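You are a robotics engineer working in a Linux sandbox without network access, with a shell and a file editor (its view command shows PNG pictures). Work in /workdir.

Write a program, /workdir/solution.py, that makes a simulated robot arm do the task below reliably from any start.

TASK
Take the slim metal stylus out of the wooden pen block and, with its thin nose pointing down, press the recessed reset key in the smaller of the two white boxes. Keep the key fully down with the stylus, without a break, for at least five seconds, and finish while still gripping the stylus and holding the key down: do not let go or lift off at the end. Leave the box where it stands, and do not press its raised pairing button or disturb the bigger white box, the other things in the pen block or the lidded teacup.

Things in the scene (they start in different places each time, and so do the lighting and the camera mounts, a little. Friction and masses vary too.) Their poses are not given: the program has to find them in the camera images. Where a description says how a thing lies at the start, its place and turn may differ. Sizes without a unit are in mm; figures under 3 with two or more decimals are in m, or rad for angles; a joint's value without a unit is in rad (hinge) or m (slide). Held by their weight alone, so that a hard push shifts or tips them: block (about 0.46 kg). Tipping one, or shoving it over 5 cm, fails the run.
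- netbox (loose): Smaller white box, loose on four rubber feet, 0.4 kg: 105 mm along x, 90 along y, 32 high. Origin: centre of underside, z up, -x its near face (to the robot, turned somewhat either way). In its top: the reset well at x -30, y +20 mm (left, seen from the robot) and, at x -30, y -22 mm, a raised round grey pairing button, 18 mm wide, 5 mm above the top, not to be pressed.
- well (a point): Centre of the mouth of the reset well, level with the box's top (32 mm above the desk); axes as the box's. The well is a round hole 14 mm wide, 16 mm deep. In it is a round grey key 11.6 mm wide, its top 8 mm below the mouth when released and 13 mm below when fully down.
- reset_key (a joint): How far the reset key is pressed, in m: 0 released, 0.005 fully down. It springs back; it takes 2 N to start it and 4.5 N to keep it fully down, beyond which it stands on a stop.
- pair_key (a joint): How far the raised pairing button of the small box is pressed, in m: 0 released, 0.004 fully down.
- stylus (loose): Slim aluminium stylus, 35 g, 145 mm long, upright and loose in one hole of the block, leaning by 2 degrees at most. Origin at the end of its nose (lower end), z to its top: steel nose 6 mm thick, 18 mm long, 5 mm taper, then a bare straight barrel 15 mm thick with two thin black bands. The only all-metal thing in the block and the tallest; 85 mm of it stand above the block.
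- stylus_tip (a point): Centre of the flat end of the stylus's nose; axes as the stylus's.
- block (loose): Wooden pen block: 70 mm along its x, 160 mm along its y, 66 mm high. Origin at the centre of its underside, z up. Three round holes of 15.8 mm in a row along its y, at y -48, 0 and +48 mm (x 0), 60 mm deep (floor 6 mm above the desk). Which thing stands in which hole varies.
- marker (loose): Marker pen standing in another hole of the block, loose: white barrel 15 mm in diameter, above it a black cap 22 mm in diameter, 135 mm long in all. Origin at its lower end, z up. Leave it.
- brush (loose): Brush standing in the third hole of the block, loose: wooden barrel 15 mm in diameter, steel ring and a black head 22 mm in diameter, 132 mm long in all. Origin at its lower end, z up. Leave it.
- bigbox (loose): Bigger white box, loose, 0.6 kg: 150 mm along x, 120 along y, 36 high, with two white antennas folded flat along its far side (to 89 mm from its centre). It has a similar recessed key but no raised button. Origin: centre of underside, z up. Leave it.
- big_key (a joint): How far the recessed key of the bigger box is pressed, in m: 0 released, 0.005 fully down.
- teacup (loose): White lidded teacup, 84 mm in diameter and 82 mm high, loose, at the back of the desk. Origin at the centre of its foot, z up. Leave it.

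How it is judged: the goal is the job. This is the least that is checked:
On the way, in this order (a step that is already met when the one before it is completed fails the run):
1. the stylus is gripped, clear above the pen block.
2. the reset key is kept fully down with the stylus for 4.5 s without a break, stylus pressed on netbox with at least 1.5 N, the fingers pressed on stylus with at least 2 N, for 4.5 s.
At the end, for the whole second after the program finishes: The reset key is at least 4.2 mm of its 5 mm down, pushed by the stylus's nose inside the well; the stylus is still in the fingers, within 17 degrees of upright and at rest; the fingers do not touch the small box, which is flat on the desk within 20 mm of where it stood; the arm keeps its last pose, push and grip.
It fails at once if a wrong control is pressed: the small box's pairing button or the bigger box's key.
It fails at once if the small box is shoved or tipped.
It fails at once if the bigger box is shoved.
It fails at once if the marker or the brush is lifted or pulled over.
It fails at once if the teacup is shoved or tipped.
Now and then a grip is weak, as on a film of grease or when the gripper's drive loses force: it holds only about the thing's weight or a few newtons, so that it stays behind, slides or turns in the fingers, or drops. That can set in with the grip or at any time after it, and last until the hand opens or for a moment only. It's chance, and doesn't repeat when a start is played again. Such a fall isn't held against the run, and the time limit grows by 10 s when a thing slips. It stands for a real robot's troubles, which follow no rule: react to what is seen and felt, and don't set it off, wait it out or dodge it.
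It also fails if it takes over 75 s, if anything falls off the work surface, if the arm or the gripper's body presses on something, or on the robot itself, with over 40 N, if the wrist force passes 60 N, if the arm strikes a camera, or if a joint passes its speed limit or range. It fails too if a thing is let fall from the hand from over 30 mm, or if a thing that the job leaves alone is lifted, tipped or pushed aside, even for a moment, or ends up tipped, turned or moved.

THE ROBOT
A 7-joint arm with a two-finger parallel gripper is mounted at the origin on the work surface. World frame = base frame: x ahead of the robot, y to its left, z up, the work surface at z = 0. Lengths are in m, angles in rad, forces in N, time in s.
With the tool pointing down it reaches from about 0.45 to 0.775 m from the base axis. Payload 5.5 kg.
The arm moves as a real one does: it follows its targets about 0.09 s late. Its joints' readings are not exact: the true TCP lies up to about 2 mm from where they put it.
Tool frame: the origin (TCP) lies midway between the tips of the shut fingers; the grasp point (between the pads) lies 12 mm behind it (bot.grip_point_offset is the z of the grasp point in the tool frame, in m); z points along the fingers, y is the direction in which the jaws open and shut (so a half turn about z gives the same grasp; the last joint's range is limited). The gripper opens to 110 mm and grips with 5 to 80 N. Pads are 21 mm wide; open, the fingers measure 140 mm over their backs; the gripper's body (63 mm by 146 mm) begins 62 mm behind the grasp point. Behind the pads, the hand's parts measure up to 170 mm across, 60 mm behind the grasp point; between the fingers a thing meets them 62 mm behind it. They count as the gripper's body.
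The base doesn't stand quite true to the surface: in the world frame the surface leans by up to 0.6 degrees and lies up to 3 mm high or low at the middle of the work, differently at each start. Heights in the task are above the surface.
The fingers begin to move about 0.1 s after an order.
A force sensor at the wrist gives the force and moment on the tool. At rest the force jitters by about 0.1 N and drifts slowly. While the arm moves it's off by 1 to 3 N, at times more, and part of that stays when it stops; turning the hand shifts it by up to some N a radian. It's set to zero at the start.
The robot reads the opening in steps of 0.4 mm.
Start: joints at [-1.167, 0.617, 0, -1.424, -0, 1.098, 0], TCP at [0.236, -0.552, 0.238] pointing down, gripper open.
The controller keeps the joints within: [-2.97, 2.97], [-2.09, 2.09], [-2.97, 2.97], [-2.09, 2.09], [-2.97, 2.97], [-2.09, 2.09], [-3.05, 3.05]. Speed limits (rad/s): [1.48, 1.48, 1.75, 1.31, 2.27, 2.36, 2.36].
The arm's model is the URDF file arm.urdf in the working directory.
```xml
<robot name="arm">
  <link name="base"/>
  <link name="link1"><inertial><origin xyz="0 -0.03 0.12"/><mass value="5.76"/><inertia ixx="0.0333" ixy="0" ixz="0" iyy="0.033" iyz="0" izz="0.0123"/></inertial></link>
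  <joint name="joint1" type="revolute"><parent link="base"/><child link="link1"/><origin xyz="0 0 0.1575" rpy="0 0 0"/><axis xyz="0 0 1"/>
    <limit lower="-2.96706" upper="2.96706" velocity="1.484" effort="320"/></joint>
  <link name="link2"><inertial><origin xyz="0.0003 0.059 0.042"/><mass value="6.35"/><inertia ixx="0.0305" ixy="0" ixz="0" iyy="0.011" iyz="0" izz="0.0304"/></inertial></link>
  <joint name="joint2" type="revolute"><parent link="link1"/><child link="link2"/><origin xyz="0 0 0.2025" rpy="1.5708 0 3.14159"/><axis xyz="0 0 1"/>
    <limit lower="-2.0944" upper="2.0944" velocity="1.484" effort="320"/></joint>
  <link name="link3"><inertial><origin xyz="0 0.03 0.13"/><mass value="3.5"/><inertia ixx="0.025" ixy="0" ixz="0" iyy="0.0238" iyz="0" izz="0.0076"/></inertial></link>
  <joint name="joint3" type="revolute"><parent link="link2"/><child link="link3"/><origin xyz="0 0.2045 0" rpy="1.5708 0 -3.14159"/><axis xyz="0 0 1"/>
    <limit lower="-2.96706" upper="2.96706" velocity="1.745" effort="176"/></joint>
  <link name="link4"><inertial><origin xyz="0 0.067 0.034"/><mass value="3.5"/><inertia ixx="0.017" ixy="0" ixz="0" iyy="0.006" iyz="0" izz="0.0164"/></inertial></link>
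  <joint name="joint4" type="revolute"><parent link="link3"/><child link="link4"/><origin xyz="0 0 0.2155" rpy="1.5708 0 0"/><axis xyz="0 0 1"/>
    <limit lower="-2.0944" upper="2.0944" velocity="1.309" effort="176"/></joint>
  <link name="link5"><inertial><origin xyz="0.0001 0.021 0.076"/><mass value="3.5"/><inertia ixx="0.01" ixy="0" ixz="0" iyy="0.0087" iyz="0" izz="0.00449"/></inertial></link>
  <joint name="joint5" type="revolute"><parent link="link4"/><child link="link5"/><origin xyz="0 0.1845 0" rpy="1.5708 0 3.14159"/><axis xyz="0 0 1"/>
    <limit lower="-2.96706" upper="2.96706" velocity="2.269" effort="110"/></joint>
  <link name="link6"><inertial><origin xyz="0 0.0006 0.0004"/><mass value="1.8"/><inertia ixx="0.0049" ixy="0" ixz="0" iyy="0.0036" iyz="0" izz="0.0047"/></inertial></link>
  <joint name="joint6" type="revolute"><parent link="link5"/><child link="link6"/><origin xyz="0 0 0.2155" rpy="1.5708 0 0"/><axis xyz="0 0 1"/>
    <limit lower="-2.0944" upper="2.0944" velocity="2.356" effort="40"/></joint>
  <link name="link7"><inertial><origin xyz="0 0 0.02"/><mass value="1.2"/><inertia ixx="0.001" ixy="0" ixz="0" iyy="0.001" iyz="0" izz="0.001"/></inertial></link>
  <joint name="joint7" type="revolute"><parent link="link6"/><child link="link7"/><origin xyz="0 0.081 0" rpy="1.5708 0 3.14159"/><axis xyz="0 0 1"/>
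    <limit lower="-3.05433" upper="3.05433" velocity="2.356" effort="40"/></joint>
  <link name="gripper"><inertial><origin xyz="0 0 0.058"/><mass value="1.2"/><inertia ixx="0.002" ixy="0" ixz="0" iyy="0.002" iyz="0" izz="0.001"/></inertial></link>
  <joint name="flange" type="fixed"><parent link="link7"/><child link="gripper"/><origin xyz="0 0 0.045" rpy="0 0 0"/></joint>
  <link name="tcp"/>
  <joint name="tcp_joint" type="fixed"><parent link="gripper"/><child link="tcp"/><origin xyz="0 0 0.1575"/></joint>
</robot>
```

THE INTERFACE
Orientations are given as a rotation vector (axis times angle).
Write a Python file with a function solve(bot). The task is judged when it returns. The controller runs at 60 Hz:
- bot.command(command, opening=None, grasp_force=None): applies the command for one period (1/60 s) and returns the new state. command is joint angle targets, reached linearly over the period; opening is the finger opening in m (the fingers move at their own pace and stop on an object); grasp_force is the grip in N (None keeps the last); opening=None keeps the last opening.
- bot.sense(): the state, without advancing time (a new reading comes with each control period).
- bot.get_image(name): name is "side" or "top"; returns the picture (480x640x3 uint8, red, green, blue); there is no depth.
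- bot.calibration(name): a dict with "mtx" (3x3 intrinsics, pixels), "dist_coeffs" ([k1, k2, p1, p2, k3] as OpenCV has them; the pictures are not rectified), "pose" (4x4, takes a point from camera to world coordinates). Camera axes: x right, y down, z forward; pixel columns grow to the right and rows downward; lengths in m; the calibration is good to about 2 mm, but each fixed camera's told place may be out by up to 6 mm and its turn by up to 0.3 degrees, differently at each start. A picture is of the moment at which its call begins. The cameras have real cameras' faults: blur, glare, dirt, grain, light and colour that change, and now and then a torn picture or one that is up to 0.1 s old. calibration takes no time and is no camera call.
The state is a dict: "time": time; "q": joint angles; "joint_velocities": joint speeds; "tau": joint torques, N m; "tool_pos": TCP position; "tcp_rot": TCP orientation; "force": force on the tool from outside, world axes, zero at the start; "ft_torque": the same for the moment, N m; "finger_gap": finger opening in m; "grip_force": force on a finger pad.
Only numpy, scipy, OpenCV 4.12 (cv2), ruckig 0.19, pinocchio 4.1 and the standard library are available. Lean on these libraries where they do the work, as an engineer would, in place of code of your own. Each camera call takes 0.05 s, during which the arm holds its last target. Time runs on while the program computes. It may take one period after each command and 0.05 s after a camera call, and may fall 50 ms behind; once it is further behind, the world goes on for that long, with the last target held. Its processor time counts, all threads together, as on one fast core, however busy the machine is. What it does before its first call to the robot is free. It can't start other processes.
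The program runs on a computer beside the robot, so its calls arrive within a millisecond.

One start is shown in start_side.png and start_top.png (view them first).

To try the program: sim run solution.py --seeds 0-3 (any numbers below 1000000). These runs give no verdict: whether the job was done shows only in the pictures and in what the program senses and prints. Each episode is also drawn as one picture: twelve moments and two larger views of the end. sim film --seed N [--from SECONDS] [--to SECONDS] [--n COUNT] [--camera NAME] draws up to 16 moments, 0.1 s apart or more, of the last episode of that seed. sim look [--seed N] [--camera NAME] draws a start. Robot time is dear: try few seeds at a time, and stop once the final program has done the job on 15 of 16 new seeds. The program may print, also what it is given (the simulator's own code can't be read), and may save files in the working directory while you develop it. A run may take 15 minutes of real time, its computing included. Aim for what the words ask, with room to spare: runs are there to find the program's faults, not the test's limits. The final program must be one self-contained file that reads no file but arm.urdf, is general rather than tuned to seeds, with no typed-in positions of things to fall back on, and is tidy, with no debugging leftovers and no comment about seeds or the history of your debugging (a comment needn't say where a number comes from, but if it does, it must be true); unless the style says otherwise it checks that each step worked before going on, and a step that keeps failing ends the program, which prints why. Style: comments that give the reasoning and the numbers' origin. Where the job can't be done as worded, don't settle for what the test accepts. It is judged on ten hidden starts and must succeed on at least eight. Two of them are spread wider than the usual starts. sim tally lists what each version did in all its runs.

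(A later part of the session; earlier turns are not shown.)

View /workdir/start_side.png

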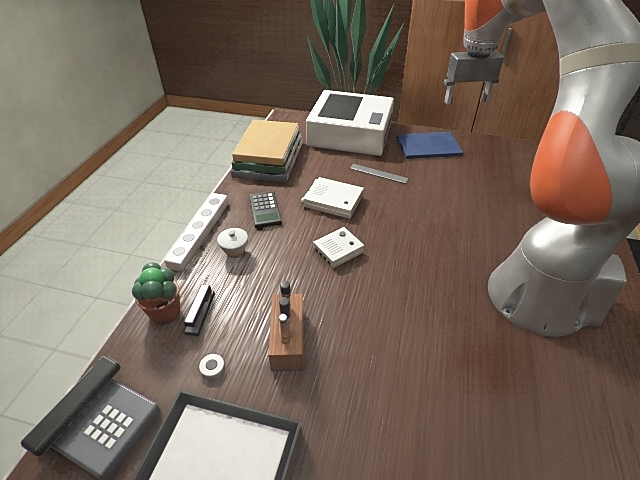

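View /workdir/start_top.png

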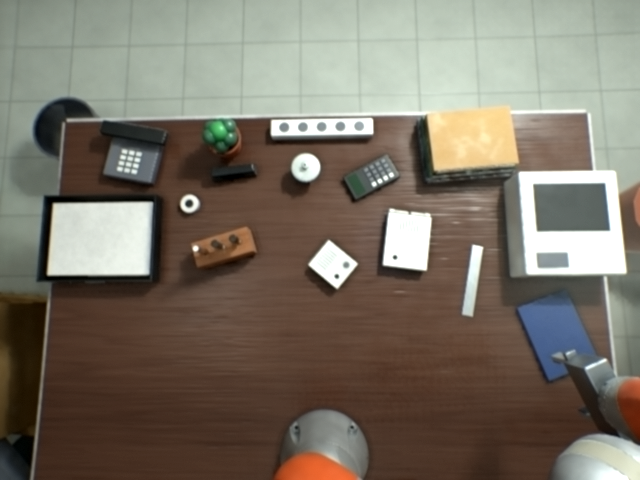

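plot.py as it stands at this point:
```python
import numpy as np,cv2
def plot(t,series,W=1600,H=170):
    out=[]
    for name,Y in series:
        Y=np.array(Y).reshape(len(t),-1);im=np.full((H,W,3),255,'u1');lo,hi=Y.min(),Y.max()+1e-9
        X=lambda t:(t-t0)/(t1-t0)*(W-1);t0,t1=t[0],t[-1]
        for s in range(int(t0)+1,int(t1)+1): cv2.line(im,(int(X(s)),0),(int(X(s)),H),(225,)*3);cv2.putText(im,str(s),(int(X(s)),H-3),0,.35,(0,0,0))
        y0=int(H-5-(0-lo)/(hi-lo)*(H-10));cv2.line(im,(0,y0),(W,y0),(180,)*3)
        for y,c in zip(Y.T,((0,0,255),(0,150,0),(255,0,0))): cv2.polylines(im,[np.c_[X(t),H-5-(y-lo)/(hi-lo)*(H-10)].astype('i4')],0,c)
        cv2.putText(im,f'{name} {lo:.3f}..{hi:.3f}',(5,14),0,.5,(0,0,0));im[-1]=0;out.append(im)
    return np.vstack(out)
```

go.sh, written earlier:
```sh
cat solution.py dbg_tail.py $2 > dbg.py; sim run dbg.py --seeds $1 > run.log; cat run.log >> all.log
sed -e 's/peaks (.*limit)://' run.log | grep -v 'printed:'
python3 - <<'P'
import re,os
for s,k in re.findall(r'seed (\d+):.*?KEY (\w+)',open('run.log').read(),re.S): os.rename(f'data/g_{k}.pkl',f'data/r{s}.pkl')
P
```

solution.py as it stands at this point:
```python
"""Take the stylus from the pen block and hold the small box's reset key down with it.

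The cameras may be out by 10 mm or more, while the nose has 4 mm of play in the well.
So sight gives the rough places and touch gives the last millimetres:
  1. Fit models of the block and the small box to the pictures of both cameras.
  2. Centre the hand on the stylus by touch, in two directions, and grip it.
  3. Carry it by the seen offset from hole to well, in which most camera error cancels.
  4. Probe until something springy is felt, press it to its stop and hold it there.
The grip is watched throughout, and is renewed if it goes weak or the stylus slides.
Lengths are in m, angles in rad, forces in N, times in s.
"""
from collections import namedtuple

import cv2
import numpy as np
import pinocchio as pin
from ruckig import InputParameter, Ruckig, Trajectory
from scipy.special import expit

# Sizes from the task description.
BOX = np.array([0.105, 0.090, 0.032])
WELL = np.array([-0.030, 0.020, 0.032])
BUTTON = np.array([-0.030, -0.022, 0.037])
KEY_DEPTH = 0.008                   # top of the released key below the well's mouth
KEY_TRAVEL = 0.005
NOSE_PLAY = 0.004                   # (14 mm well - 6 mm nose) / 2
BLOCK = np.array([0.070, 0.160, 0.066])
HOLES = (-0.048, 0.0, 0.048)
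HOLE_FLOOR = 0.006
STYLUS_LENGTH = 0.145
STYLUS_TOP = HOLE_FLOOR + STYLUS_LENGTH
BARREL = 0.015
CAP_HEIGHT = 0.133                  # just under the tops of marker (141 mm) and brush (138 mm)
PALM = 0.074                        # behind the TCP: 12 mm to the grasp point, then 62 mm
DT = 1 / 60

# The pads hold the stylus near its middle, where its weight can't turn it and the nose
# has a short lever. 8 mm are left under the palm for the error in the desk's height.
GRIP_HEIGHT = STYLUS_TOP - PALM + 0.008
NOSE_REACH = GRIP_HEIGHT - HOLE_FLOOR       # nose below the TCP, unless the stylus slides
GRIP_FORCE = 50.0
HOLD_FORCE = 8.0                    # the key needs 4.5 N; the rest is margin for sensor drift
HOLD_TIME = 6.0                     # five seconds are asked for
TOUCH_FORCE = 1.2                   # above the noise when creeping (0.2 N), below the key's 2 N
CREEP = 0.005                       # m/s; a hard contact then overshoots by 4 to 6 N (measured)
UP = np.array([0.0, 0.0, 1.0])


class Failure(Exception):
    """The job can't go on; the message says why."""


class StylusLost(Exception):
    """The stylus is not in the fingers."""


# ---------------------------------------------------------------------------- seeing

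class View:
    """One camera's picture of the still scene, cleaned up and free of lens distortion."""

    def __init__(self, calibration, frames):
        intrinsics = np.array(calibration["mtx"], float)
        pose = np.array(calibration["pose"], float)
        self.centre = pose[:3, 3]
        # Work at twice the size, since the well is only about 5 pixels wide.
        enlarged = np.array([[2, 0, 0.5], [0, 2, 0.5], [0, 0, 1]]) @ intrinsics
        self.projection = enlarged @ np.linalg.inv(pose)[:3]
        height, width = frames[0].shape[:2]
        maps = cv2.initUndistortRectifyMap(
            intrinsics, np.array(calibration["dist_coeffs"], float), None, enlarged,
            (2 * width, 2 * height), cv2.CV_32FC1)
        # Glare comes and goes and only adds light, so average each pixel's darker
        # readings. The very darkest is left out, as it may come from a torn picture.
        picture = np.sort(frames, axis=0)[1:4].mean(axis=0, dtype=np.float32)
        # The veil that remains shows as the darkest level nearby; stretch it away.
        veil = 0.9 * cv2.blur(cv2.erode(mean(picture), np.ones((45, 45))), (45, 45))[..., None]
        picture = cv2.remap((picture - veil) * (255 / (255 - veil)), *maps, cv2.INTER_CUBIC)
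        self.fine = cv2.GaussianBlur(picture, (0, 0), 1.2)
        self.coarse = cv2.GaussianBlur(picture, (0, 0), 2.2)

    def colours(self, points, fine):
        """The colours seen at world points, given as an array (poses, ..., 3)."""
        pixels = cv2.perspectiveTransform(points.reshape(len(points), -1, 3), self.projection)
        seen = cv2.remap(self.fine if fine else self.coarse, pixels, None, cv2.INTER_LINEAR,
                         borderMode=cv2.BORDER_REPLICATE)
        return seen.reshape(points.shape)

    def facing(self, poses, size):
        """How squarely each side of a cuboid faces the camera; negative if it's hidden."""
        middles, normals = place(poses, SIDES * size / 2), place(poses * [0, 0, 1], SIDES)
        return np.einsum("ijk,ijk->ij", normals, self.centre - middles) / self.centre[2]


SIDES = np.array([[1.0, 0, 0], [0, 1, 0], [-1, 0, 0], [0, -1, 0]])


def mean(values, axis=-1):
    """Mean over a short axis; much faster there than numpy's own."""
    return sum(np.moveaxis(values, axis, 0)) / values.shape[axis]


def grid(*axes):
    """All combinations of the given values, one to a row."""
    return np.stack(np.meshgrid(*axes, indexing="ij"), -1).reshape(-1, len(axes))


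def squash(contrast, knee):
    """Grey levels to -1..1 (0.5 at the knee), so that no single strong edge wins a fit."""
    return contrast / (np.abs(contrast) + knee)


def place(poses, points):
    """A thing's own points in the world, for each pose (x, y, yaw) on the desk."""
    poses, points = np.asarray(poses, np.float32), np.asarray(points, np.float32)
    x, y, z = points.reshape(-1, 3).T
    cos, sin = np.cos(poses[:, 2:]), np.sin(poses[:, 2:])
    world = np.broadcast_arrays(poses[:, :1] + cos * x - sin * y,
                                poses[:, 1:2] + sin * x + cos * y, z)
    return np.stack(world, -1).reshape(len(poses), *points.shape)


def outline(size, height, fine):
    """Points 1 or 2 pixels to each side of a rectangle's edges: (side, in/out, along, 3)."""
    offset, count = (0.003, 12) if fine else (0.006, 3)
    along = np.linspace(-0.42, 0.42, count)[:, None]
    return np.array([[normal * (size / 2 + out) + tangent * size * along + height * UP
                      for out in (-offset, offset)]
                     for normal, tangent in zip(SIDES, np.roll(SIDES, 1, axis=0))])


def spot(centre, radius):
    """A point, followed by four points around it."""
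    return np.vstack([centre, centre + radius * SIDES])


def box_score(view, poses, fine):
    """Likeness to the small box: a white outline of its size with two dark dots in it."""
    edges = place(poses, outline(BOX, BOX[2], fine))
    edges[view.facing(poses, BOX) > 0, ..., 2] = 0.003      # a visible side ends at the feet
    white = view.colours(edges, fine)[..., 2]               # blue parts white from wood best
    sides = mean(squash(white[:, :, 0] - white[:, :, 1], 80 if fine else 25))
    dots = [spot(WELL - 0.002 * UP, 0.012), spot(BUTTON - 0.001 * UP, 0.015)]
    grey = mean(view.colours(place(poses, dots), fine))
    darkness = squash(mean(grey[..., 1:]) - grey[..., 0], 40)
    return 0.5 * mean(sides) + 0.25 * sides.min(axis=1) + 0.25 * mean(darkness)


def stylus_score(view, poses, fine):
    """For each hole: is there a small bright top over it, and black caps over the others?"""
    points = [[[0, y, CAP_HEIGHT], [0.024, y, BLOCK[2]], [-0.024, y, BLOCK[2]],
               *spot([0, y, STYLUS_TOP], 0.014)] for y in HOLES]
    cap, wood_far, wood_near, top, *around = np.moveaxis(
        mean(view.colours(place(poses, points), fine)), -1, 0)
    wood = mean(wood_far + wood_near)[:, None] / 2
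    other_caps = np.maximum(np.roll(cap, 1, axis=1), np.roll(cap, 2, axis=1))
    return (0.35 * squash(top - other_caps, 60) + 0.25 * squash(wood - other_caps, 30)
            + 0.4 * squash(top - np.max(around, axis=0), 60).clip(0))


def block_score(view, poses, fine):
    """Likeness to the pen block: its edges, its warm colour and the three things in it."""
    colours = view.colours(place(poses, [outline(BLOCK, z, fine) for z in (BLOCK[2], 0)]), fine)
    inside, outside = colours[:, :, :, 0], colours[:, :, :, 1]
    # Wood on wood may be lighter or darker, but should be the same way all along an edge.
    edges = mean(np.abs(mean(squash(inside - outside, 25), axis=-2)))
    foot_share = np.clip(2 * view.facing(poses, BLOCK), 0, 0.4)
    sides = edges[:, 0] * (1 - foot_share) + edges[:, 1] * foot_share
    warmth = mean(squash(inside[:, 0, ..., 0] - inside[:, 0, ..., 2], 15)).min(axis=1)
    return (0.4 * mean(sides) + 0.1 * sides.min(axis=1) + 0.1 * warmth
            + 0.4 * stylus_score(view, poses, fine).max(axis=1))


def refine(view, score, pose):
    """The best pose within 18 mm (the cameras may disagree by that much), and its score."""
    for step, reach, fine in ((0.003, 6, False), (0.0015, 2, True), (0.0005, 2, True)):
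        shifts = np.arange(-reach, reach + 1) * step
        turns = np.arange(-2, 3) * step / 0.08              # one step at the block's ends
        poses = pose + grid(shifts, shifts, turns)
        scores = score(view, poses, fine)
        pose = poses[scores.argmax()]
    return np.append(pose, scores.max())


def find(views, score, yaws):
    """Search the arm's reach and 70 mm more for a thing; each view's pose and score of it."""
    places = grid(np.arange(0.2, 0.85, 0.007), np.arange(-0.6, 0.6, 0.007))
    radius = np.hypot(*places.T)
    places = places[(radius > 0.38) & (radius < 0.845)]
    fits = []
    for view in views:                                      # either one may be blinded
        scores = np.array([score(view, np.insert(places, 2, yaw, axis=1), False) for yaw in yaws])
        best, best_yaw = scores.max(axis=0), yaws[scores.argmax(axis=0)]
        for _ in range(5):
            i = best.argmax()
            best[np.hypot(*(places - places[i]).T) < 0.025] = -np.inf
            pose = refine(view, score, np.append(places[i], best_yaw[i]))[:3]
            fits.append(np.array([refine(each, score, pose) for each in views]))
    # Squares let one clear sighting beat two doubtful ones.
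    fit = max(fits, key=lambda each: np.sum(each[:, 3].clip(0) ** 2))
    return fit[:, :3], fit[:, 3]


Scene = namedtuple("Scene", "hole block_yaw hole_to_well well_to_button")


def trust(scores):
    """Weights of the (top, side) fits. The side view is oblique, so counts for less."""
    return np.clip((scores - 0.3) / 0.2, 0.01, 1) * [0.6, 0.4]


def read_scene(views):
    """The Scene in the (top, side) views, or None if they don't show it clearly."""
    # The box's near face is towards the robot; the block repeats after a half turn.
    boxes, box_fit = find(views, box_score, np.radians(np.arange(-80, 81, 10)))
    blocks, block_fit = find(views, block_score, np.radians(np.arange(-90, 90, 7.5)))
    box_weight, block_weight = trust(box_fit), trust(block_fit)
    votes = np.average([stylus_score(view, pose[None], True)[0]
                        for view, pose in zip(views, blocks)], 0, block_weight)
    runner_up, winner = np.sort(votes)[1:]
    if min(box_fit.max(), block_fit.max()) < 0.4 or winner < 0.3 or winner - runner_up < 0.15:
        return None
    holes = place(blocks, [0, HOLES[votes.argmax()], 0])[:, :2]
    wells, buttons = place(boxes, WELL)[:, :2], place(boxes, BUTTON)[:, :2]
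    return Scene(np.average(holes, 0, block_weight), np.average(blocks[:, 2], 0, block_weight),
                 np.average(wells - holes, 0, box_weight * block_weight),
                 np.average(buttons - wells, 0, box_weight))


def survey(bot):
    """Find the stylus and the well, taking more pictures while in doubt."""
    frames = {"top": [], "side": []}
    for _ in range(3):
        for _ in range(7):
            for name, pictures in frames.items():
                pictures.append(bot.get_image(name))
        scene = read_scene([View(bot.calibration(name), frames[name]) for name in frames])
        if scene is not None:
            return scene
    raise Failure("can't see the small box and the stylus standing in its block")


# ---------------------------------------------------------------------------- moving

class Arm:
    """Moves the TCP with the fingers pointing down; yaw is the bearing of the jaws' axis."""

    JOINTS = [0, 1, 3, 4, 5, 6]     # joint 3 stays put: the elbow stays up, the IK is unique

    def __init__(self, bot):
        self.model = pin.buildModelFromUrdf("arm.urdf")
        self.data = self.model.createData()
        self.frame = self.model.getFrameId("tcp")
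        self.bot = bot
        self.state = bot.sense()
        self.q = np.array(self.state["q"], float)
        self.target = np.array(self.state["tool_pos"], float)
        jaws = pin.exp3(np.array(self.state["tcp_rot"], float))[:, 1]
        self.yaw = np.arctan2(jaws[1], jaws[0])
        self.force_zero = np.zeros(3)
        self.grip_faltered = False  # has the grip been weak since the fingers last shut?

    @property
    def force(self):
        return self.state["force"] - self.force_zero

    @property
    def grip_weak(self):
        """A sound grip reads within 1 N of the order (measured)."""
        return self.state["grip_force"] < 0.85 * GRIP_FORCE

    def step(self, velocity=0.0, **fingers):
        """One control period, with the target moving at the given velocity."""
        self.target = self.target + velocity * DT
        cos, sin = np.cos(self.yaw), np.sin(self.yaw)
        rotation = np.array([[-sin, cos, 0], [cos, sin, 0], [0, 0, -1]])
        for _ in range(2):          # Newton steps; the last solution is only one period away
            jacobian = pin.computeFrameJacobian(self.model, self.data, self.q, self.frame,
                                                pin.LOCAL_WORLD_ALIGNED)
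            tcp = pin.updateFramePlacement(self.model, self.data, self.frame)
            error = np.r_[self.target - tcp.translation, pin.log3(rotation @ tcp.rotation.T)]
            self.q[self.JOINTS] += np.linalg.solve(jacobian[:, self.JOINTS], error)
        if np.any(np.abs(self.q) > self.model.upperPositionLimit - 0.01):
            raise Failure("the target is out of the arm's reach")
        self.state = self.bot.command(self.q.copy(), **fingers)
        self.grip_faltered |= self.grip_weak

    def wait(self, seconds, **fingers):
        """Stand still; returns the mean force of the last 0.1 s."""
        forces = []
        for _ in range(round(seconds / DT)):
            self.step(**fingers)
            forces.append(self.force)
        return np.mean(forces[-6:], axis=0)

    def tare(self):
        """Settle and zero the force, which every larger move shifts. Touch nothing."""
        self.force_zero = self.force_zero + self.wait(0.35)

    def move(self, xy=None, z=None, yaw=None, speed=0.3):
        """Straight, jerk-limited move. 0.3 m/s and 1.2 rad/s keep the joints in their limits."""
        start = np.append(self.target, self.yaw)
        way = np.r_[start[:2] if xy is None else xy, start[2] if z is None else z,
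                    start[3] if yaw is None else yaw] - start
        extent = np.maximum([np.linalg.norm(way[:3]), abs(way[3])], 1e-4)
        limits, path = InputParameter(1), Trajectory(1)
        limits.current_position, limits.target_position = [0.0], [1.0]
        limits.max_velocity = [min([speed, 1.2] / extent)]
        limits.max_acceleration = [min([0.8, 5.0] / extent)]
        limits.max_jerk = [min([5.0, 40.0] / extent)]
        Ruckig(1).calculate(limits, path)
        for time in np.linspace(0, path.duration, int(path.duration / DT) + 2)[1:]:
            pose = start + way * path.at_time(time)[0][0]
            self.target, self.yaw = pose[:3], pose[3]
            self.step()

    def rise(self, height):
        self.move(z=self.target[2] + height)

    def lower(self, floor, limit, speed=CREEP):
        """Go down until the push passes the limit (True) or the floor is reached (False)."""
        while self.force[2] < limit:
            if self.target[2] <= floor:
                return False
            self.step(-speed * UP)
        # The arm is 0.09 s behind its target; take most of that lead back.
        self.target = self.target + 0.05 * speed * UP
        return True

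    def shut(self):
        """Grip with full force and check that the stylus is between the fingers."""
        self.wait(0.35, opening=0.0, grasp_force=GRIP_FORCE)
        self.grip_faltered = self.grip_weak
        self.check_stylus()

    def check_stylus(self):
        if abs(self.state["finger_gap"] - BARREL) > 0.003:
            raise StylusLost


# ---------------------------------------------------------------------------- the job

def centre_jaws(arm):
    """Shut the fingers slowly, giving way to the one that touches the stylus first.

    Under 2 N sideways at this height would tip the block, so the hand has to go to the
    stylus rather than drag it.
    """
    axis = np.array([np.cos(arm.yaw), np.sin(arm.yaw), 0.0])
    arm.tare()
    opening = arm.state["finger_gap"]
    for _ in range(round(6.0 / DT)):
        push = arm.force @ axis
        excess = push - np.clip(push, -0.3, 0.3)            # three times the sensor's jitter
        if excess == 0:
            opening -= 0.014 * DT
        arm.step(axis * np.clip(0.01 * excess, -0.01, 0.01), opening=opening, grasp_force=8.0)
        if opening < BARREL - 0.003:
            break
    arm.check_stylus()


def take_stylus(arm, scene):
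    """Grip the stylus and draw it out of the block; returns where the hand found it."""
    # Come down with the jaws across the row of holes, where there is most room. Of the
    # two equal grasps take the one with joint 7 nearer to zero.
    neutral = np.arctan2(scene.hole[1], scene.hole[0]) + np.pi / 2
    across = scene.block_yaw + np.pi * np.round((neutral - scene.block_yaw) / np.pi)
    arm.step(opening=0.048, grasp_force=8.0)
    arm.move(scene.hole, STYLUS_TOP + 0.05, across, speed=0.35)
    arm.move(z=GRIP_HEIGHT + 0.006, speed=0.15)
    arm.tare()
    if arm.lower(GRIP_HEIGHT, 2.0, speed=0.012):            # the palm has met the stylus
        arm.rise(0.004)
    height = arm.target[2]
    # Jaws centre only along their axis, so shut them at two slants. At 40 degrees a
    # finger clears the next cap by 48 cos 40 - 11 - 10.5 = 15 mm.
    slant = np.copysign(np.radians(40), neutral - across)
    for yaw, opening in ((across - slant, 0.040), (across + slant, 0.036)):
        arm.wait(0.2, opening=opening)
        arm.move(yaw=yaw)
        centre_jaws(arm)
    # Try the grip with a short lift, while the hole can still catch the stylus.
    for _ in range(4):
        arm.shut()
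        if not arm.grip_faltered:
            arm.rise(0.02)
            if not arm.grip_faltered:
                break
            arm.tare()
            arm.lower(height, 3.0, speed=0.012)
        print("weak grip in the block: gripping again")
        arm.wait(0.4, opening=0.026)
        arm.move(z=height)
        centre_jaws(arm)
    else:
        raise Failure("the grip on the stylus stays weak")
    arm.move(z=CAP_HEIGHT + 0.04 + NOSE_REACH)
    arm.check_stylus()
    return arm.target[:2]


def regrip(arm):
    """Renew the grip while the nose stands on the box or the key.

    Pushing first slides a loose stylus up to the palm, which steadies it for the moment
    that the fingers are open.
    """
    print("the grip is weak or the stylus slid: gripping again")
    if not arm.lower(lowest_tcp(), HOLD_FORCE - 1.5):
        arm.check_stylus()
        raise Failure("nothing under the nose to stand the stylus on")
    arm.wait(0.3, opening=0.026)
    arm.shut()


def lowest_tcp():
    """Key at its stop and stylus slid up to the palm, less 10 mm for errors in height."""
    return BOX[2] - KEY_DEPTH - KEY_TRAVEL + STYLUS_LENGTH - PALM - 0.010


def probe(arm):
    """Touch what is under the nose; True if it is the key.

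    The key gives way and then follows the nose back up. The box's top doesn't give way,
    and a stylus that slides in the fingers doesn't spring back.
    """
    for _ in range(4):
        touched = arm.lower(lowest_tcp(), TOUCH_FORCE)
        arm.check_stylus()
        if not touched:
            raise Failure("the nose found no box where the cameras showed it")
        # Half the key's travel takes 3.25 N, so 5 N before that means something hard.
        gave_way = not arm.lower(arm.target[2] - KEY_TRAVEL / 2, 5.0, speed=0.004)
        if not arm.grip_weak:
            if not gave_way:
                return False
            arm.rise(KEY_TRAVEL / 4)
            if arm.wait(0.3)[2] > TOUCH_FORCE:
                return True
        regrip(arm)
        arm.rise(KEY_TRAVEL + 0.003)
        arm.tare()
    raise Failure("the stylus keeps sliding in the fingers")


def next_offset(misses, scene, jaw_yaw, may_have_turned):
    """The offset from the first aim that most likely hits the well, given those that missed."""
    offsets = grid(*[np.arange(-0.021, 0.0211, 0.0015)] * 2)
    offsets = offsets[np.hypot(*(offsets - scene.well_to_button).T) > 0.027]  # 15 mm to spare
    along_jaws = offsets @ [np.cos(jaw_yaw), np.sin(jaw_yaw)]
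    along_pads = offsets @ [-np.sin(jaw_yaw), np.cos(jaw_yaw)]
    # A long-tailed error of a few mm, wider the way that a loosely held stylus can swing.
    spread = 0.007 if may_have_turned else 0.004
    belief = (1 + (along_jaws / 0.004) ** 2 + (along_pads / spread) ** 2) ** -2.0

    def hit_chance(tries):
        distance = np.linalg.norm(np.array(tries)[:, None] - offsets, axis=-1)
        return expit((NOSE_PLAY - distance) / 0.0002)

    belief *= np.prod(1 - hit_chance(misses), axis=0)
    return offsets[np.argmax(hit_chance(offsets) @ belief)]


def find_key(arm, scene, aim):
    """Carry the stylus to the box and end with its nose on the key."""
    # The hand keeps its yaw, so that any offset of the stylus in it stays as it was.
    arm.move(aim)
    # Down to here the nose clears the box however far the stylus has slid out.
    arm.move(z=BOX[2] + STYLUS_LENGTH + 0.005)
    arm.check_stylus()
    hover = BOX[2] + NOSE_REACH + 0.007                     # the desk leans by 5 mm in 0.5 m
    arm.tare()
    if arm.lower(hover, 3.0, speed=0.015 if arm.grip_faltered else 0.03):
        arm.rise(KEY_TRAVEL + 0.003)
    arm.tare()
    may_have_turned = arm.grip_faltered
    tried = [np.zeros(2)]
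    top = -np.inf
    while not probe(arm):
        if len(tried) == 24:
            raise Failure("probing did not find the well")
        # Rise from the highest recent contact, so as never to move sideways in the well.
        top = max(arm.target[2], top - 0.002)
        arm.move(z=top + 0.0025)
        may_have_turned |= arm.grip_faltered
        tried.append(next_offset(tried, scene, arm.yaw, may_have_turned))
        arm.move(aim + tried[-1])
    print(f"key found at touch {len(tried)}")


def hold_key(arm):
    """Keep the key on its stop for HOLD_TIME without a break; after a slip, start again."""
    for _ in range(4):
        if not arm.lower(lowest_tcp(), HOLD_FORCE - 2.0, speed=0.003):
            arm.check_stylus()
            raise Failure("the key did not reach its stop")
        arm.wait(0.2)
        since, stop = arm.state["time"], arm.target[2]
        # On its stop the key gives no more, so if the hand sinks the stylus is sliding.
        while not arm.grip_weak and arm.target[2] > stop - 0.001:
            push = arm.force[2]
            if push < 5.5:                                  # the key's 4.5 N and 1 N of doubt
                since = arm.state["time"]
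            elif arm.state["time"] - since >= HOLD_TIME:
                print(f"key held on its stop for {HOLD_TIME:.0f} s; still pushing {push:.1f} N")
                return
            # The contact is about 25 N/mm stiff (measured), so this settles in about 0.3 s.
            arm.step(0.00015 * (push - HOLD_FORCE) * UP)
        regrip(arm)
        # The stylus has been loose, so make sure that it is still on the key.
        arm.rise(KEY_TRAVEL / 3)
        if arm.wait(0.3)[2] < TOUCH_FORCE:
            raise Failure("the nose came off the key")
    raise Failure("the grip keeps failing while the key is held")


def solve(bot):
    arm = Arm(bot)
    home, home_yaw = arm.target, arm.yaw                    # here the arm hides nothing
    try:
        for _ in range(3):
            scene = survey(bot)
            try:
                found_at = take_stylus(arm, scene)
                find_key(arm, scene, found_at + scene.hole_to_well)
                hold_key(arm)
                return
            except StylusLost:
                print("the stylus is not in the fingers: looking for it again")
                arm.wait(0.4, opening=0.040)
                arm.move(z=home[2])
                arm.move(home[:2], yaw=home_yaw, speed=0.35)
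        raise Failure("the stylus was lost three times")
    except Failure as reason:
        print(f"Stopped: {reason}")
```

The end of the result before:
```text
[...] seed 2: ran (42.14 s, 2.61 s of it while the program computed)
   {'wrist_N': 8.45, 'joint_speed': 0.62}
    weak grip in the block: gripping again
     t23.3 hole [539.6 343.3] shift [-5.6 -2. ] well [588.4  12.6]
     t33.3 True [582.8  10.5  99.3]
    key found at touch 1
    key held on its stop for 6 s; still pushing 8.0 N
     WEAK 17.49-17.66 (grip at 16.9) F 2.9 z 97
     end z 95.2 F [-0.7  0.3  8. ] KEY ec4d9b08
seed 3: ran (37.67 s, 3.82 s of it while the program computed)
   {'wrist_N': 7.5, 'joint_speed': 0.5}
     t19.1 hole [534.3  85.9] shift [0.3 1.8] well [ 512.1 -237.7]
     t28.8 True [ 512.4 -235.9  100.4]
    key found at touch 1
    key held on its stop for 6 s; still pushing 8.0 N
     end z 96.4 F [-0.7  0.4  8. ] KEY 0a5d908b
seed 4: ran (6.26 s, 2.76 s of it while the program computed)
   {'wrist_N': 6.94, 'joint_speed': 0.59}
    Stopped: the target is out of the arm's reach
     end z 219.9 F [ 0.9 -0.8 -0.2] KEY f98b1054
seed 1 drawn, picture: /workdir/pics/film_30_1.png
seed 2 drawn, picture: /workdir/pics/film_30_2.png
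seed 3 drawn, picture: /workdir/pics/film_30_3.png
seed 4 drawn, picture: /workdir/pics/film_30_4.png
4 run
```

```bash
cd /workdir; python3 - <<'E'
t=open('solution.py').read()
a=t.index('    def move(self');b=t.index('    def rise')
t=t[:a]+'''    def move(self, xy=None, z=None, yaw=None, speed=0.35):
        """Jerk-limited move. It swings round the base, which a straight line passes too near."""
        x, y = self.target[:2] if xy is None else xy
        start = np.array([np.hypot(*self.target[:2]), np.arctan2(self.target[1], self.target[0]),
                          self.target[2], self.yaw])
        way = np.array([np.hypot(x, y), np.arctan2(y, x), start[2] if z is None else z,
                        start[3] if yaw is None else yaw]) - start
        # The path runs from 0 to 1; each limit is a pair, for its length and for its turn.
        extent = np.maximum([np.linalg.norm(way[:3] * [1, start[0], 1]), abs(way[3])], 1e-4)
        limits, path = InputParameter(1), Trajectory(1)
        limits.current_position, limits.target_position = [0.0], [1.0]
        limits.max_velocity = [min([speed, 1.4] / extent)]
        limits.max_acceleration = [min([0.8, 5.0] / extent)]
        limits.max_jerk = [min([5.0, 40.0] / extent)]
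        Ruckig(1).calculate(limits, path)
        time, pace = 0.0, 1.0
        while time < path.duration:
            time = min(time + pace * DT, path.duration)
            radius, bearing, height, self.yaw = start + way * path.at_time(time)[0][0]
            self.target = np.array([radius * np.cos(bearing), radius * np.sin(bearing), height])
            before = self.q.copy()
            self.step()
            # Near full stretch the elbow races: keep every joint to 75 % of its speed limit.
            load = np.max(np.abs(self.q - before) / DT / self.model.velocityLimit)
            pace = min(1.0, pace * 0.75 / max(load, 0.7))

'''+t[b:]
t=t.replace('''[0, 0, -1]])
''','''[0, 0, -1]])
        # Close to the base, lean the hand by a few degrees to keep the wrist far enough out.
        radius = np.hypot(*self.target[:2])
        lean = max(INNER_REACH - radius, 0.0) / WRIST_TO_TCP
        rotation = pin.exp3(lean * np.cross(UP, self.target) / radius) @ rotation
''')
t=t.replace('''DT = 1 / 60
''','''DT = 1 / 60

# From arm.urdf.
WRIST_TO_TCP = 0.2835
INNER_REACH = 0.425                 # the elbow is at its limit with the wrist 0.411 m out
''')
t=t.replace('''    # The hand keeps its yaw''','''    # Where the hand leans (see Arm.step), the nose lies nearer to the base than the TCP.
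    radius = np.hypot(*aim)
    lean = max(INNER_REACH - radius, 0.0) / (WRIST_TO_TCP + NOSE_REACH)
    aim = aim * (1 + lean * NOSE_REACH / radius)
    # The hand keeps its yaw''')
t=t.replace(", speed=0.35)\n",")\n").replace("winner < 0.3 ","winner < 0.4 ")
open('solution.py','w').write(t)
E
grep -n "speed=0.35" solution.py; bash go.sh 4,9,11,12,14,16
```

```text
308:    def move(self, xy=None, z=None, yaw=None, speed=0.35):
seed 4: ran (37.63 s, 3.27 s of it while the program computed)
   {'wrist_N': 7.95, 'joint_speed': 0.59}
     t19.0 hole [484.9 267. ] shift [2.8 0.5] well [ 446.7 -215.4]
     t28.8 True [ 449.5 -214.9  102.6]
    key found at touch 1
    key held on its stop for 6 s; still pushing 8.0 N
     end z 98.7 F [-0.9  0.6  8. ] KEY f98b1054
seed 9: ran (37.18 s, 2.63 s of it while the program computed)
   {'wrist_N': 7.79, 'joint_speed': 0.59}
     t18.8 hole [536.3 197.3] shift [-3.7 -5.1] well [ 439.  -285.2]
     t28.3 True [ 435.3 -290.3  104. ]
    key found at touch 1
    key held on its stop for 6 s; still pushing 8.0 N
     end z 99.9 F [-1.   0.4  8. ] KEY 3b9b7778
seed 11: ran (37.88 s, 3.05 s of it while the program computed)
   {'wrist_N': 7.59, 'joint_speed': 0.59}
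     t18.9 hole [489.6 362.3] shift [1.8 0.6] well [ 518.8 -354.5]
     t29.0 True [ 520.6 -354.   104. ]
    key found at touch 1
    key held on its stop for 6 s; still pushing 8.0 N
     end z 99.9 F [-0.8  0.7  8. ] KEY cc44e698
seed 12: ran (36.68 s, 2.38 s of it while the program computed)
   {'wrist_N': 7.44, 'joint_speed': 0.59}
     t18.6 hole [407.7 276.1] shift [-1.6 -2.9] well [ 444.3 -104.1]
     t27.8 True [ 442.7 -107.   103.6]
    key found at touch 1
    key held on its stop for 6 s; still pushing 8.0 N
     end z 99.7 F [-0.9  0.3  8. ] KEY 1d54c677
seed 14: ran (36.86 s, 2.01 s of it while the program computed)
   {'wrist_N': 7.72, 'joint_speed': 0.59}
     t18.2 hole [605.3 317.9] shift [ 3.7 -2.1] well [410.1 -92.2]
     t28.0 True [413.9 -94.3 102.5]
    key found at touch 1
    key held on its stop for 6 s; still pushing 8.0 N
     end z 98.6 F [-0.6  0.3  8. ] KEY f5e015ea
seed 16: ran (37.92 s, 2.73 s of it while the program computed)
   {'wrist_N': 7.89, 'joint_speed': 0.59}
     t18.9 hole [618.8 321.3] shift [-0.5  3.9] well [ 469.3 -350.3]
     t29.0 True [ 468.9 -346.3  104.6]
    key found at touch 1
    key held on its stop for 6 s; still pushing 7.9 N
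     end z 100.5 F [-0.9  0.5  7.9] KEY 387599bd
seed 4 drawn, picture: /workdir/pics/film_36_4.png
seed 9 drawn, picture: /workdir/pics/film_36_9.png
seed 11 drawn, picture: /workdir/pics/film_36_11.png
seed 12 drawn, picture: /workdir/pics/film_36_12.png
seed 14 drawn, picture: /workdir/pics/film_36_14.png
seed 16 drawn, picture: /workdir/pics/film_36_16.png
6 run
```

View /workdir/pics/film_36_14.png

```bash
cd /workdir; sim tally; cat > pl.py <<'E'
from plot import *
import pickle,sys
o=[]
for s in sys.argv[1:]:
    L=pickle.load(open(f'data/r{s}.pkl','rb'))['log'];L=L[L[:,0]>8]
    o.append(plot(L[:,0],[('z',L[:,4]),('Fxy',L[:,8:10].clip(-3,3)),('Fz',L[:,10]),('gap,grip',np.c_[L[:,14]*1e3,L[:,15]].clip(0,55))],H=170))
cv2.imwrite('pics/a.png',np.vstack(o))
E
python3 pl.py 2 9
```

View /workdir/pics/a.png

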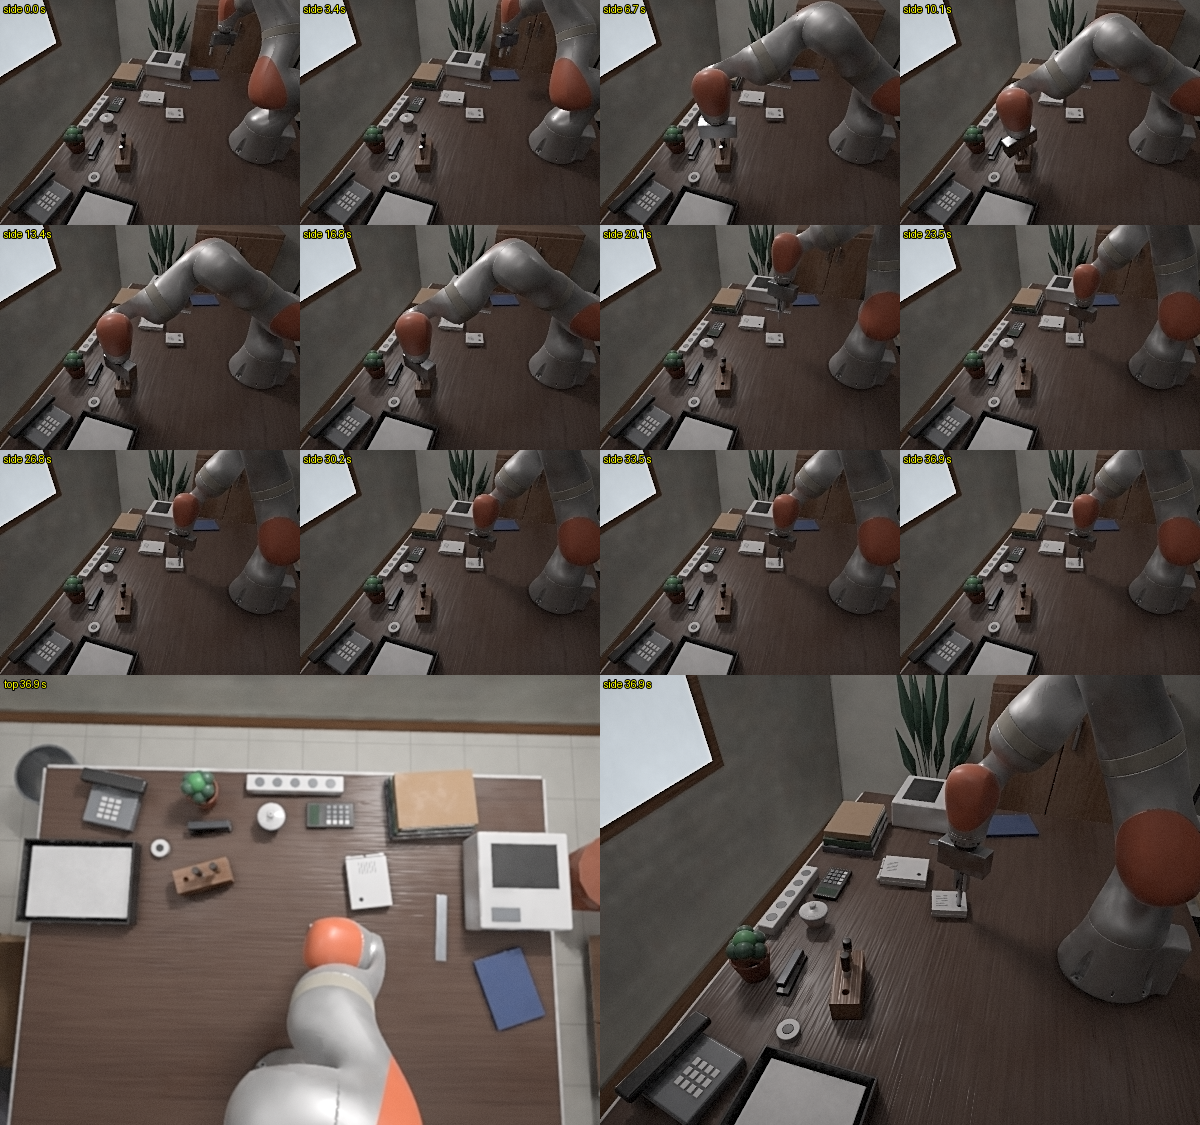

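```text
version 1, grab.py: 24 runs, on seeds 0-23; peak wrist force 0 N, highest fall 0 mm, largest shift of a thing to be left alone 0 mm
version 2, exp.py: 2 runs, on seeds 0-1; peak wrist force 12 N, highest fall 0 mm, largest shift of a thing to be left alone 0 mm
version 3, dbg.py: 4 runs, on seeds 1-4; peak wrist force 8 N, highest fall 0 mm, largest shift of a thing to be left alone 1 mm
version 4, dbg.py: 6 runs, on seeds 4,9,11-12,14,16; peak wrist force 8 N, highest fall 0 mm, largest shift of a thing to be left alone 1 mm
The program as it stands hasn't run.
```

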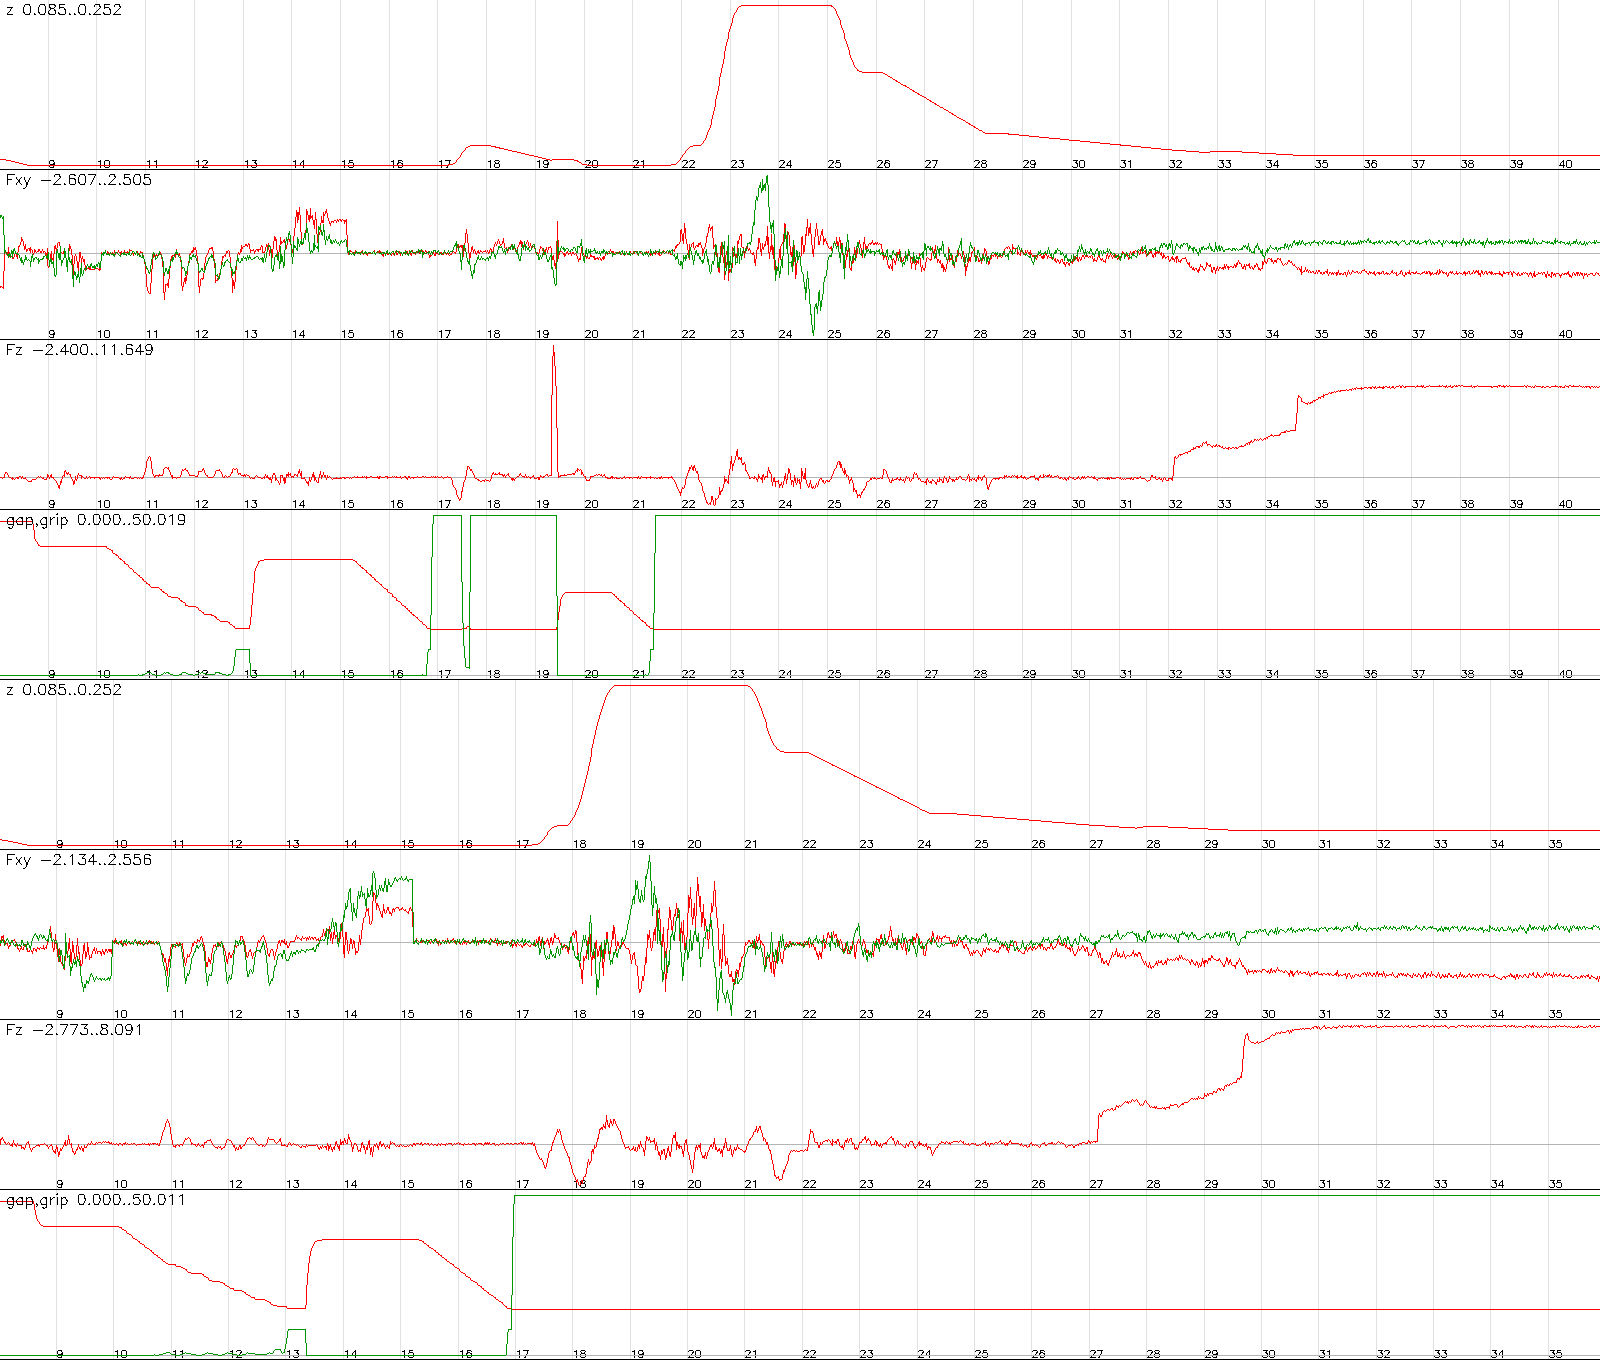

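```bash
cd /workdir; python3 - <<'E'
t=open('solution.py').read()
t=t.replace('''    arm.move(z=CAP_HEIGHT + 0.04 + NOSE_REACH)
''','''    arm.move(z=CAP_HEIGHT + 0.04 + NOSE_REACH)
    if arm.grip_faltered:                                   # it may hang lower: clear the caps
        arm.move(z=CAP_HEIGHT + 0.01 + STYLUS_LENGTH)
''')
open('solution.py','w').write(t)
E
cat > inj.py <<'E'

_s2=solve
def solve(bot):
    G=globals();sv=G['survey'];S={'n':0,'on':False,'done':False,'hi':False}
    if 'aim' in MODE: G['survey']=lambda b:(lambda s:s._replace(hole_to_well=s.hole_to_well+[.007,-.006],hole=s.hole+[.004,.007]))(sv(b))
    class B:
        def __getattr__(s,k): return getattr(bot,k)
        def command(s,q,opening=None,grasp_force=None):
            t=bot.sense();held=t['grip_force']>40
            if 'hold' in MODE:
                if held and t['force'][2]>6: S['n']+=1
                if S['n']==120 and not S['done']: S['done']=True;grasp_force=5.
            if 'air' in MODE or 'stay' in MODE:
                z,n=(.24,5) if 'air' in MODE else (.112,50)
                if held and t['tool_pos'][2]>z and not S['done']: S['done']=True;S['n']=n;opening=.0156
                elif S['n']>0:
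                    S['n']-=1
                    if S['n']==0: opening=0.
            if 'carry' in MODE and held and t['tool_pos'][2]>.2 and not S['done']: S['done']=True;grasp_force=5.
            return bot.command(q,opening=opening,grasp_force=grasp_force)
    try:_s2(B())
    finally:G['survey']=sv
E
for m in "5 aim,carry" "7 hold" "8 air" "13 stay"; do set -- $m; (cat inj.py; echo "MODE='$2'") > inj2.py; echo == $2; bash go.sh $1 inj2.py; done; python3 pl.py 5 7; sim tally | tail -5
```

View /workdir/pics/a.png

```text
== aim,carry
seed 5: ran (48.44 s, 1.82 s of it while the program computed)
   {'wrist_N': 7.53, 'joint_speed': 0.59}
     t19.0 hole [454.1 245.4] shift [-2.2 -4.4] well [618.1 -76.1]
    the grip is weak or the stylus slid: gripping again
     t31.9 False [615.9 -80.5 107.2]
     t33.1 False [611.4 -85.  107.3]
     t34.4 False [620.4 -76.  107.4]
     t35.6 False [620.4 -83.5 107.5]
     t39.6 True [611.4 -77.5  98.3]
    key found at touch 5
    key held on its stop for 6 s; still pushing 8.0 N
     WEAK 18.06-28.68 (grip at 16.5) F 5.0 z 226
     end z 94.2 F [-1.   0.4  8. ] KEY c963851d
seed 5 drawn, picture: /workdir/pics/film_37_5.png
1 run
== hold
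seed 7: ran (32.82 s, 2.67 s of it while the program computed)
   {'wrist_N': 8.11, 'joint_speed': 0.59}
     t17.8 hole [443.4 187.8] shift [0.2 0.1] well [497.7  56.8]
     t26.9 True [497.9  56.9 100.6]
    key found at touch 1
    the grip is weak or the stylus slid: gripping again
    Stopped: the nose came off the key
     WEAK 30.24-30.34 (grip at 15.9) F 5.0 z 97
     WEAK 30.99-31.52 (grip at 15.9) F 6.2 z 96
     end z 98.1 F [ 0.1 -0.  -0.1] KEY c86f08c6
seed 7 drawn, picture: /workdir/pics/film_38_7.png
1 run
== air
seed 8: ran (38.36 s, 2.62 s of it while the program computed)
   {'wrist_N': 7.84, 'joint_speed': 0.59}
     t19.3 hole [551.3 333.3] shift [1.7 3.1] well [ 612.7 -196. ]
     t29.5 True [ 614.4 -193.   112.2]
    key found at touch 1
    key held on its stop for 6 s; still pushing 8.1 N
     WEAK 18.66-18.73 (grip at 16.8) F 0.1 z 252
     end z 108.1 F [-0.8  0.1  8.1] KEY d8a6eed1
seed 8 drawn, picture: /workdir/pics/film_39_8.png
1 run
== stay
seed 13: ran (60.01 s, 4.78 s of it while the program computed)
   {'wrist_N': 7.92, 'joint_speed': 0.59}
    weak grip in the block: gripping again
    the stylus is not in the fingers: looking for it again
     t41.5 hole [500.1 172.1] shift [-0.1 -0. ] well [ 435.7 -177.9]
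     t51.1 True [ 435.6 -177.9  101. ]
    key found at touch 1
    key held on its stop for 6 s; still pushing 8.0 N
     WEAK 15.49-15.54 (grip at 15.2) F 1.1 z 85
     WEAK 18.66-19.91 (grip at 15.2) F 0.0 z 147
     end z 97.1 F [-0.8  0.5  8. ] KEY 36588434
seed 13 drawn, picture: /workdir/pics/film_40_13.png
1 run
version 5, dbg.py: 1 runs, on seeds 5; peak wrist force 8 N, highest fall 0 mm, largest shift of a thing to be left alone 1 mm
version 6, dbg.py: 1 runs, on seeds 7; peak wrist force 8 N, highest fall 0 mm, largest shift of a thing to be left alone 0 mm
version 7, dbg.py: 1 runs, on seeds 8; peak wrist force 8 N, highest fall 0 mm, largest shift of a thing to be left alone 1 mm
version 8, dbg.py: 1 runs, on seeds 13; peak wrist force 8 N, highest fall 27 mm, largest shift of a thing to be left alone 0 mm
The program as it stands hasn't run.
```

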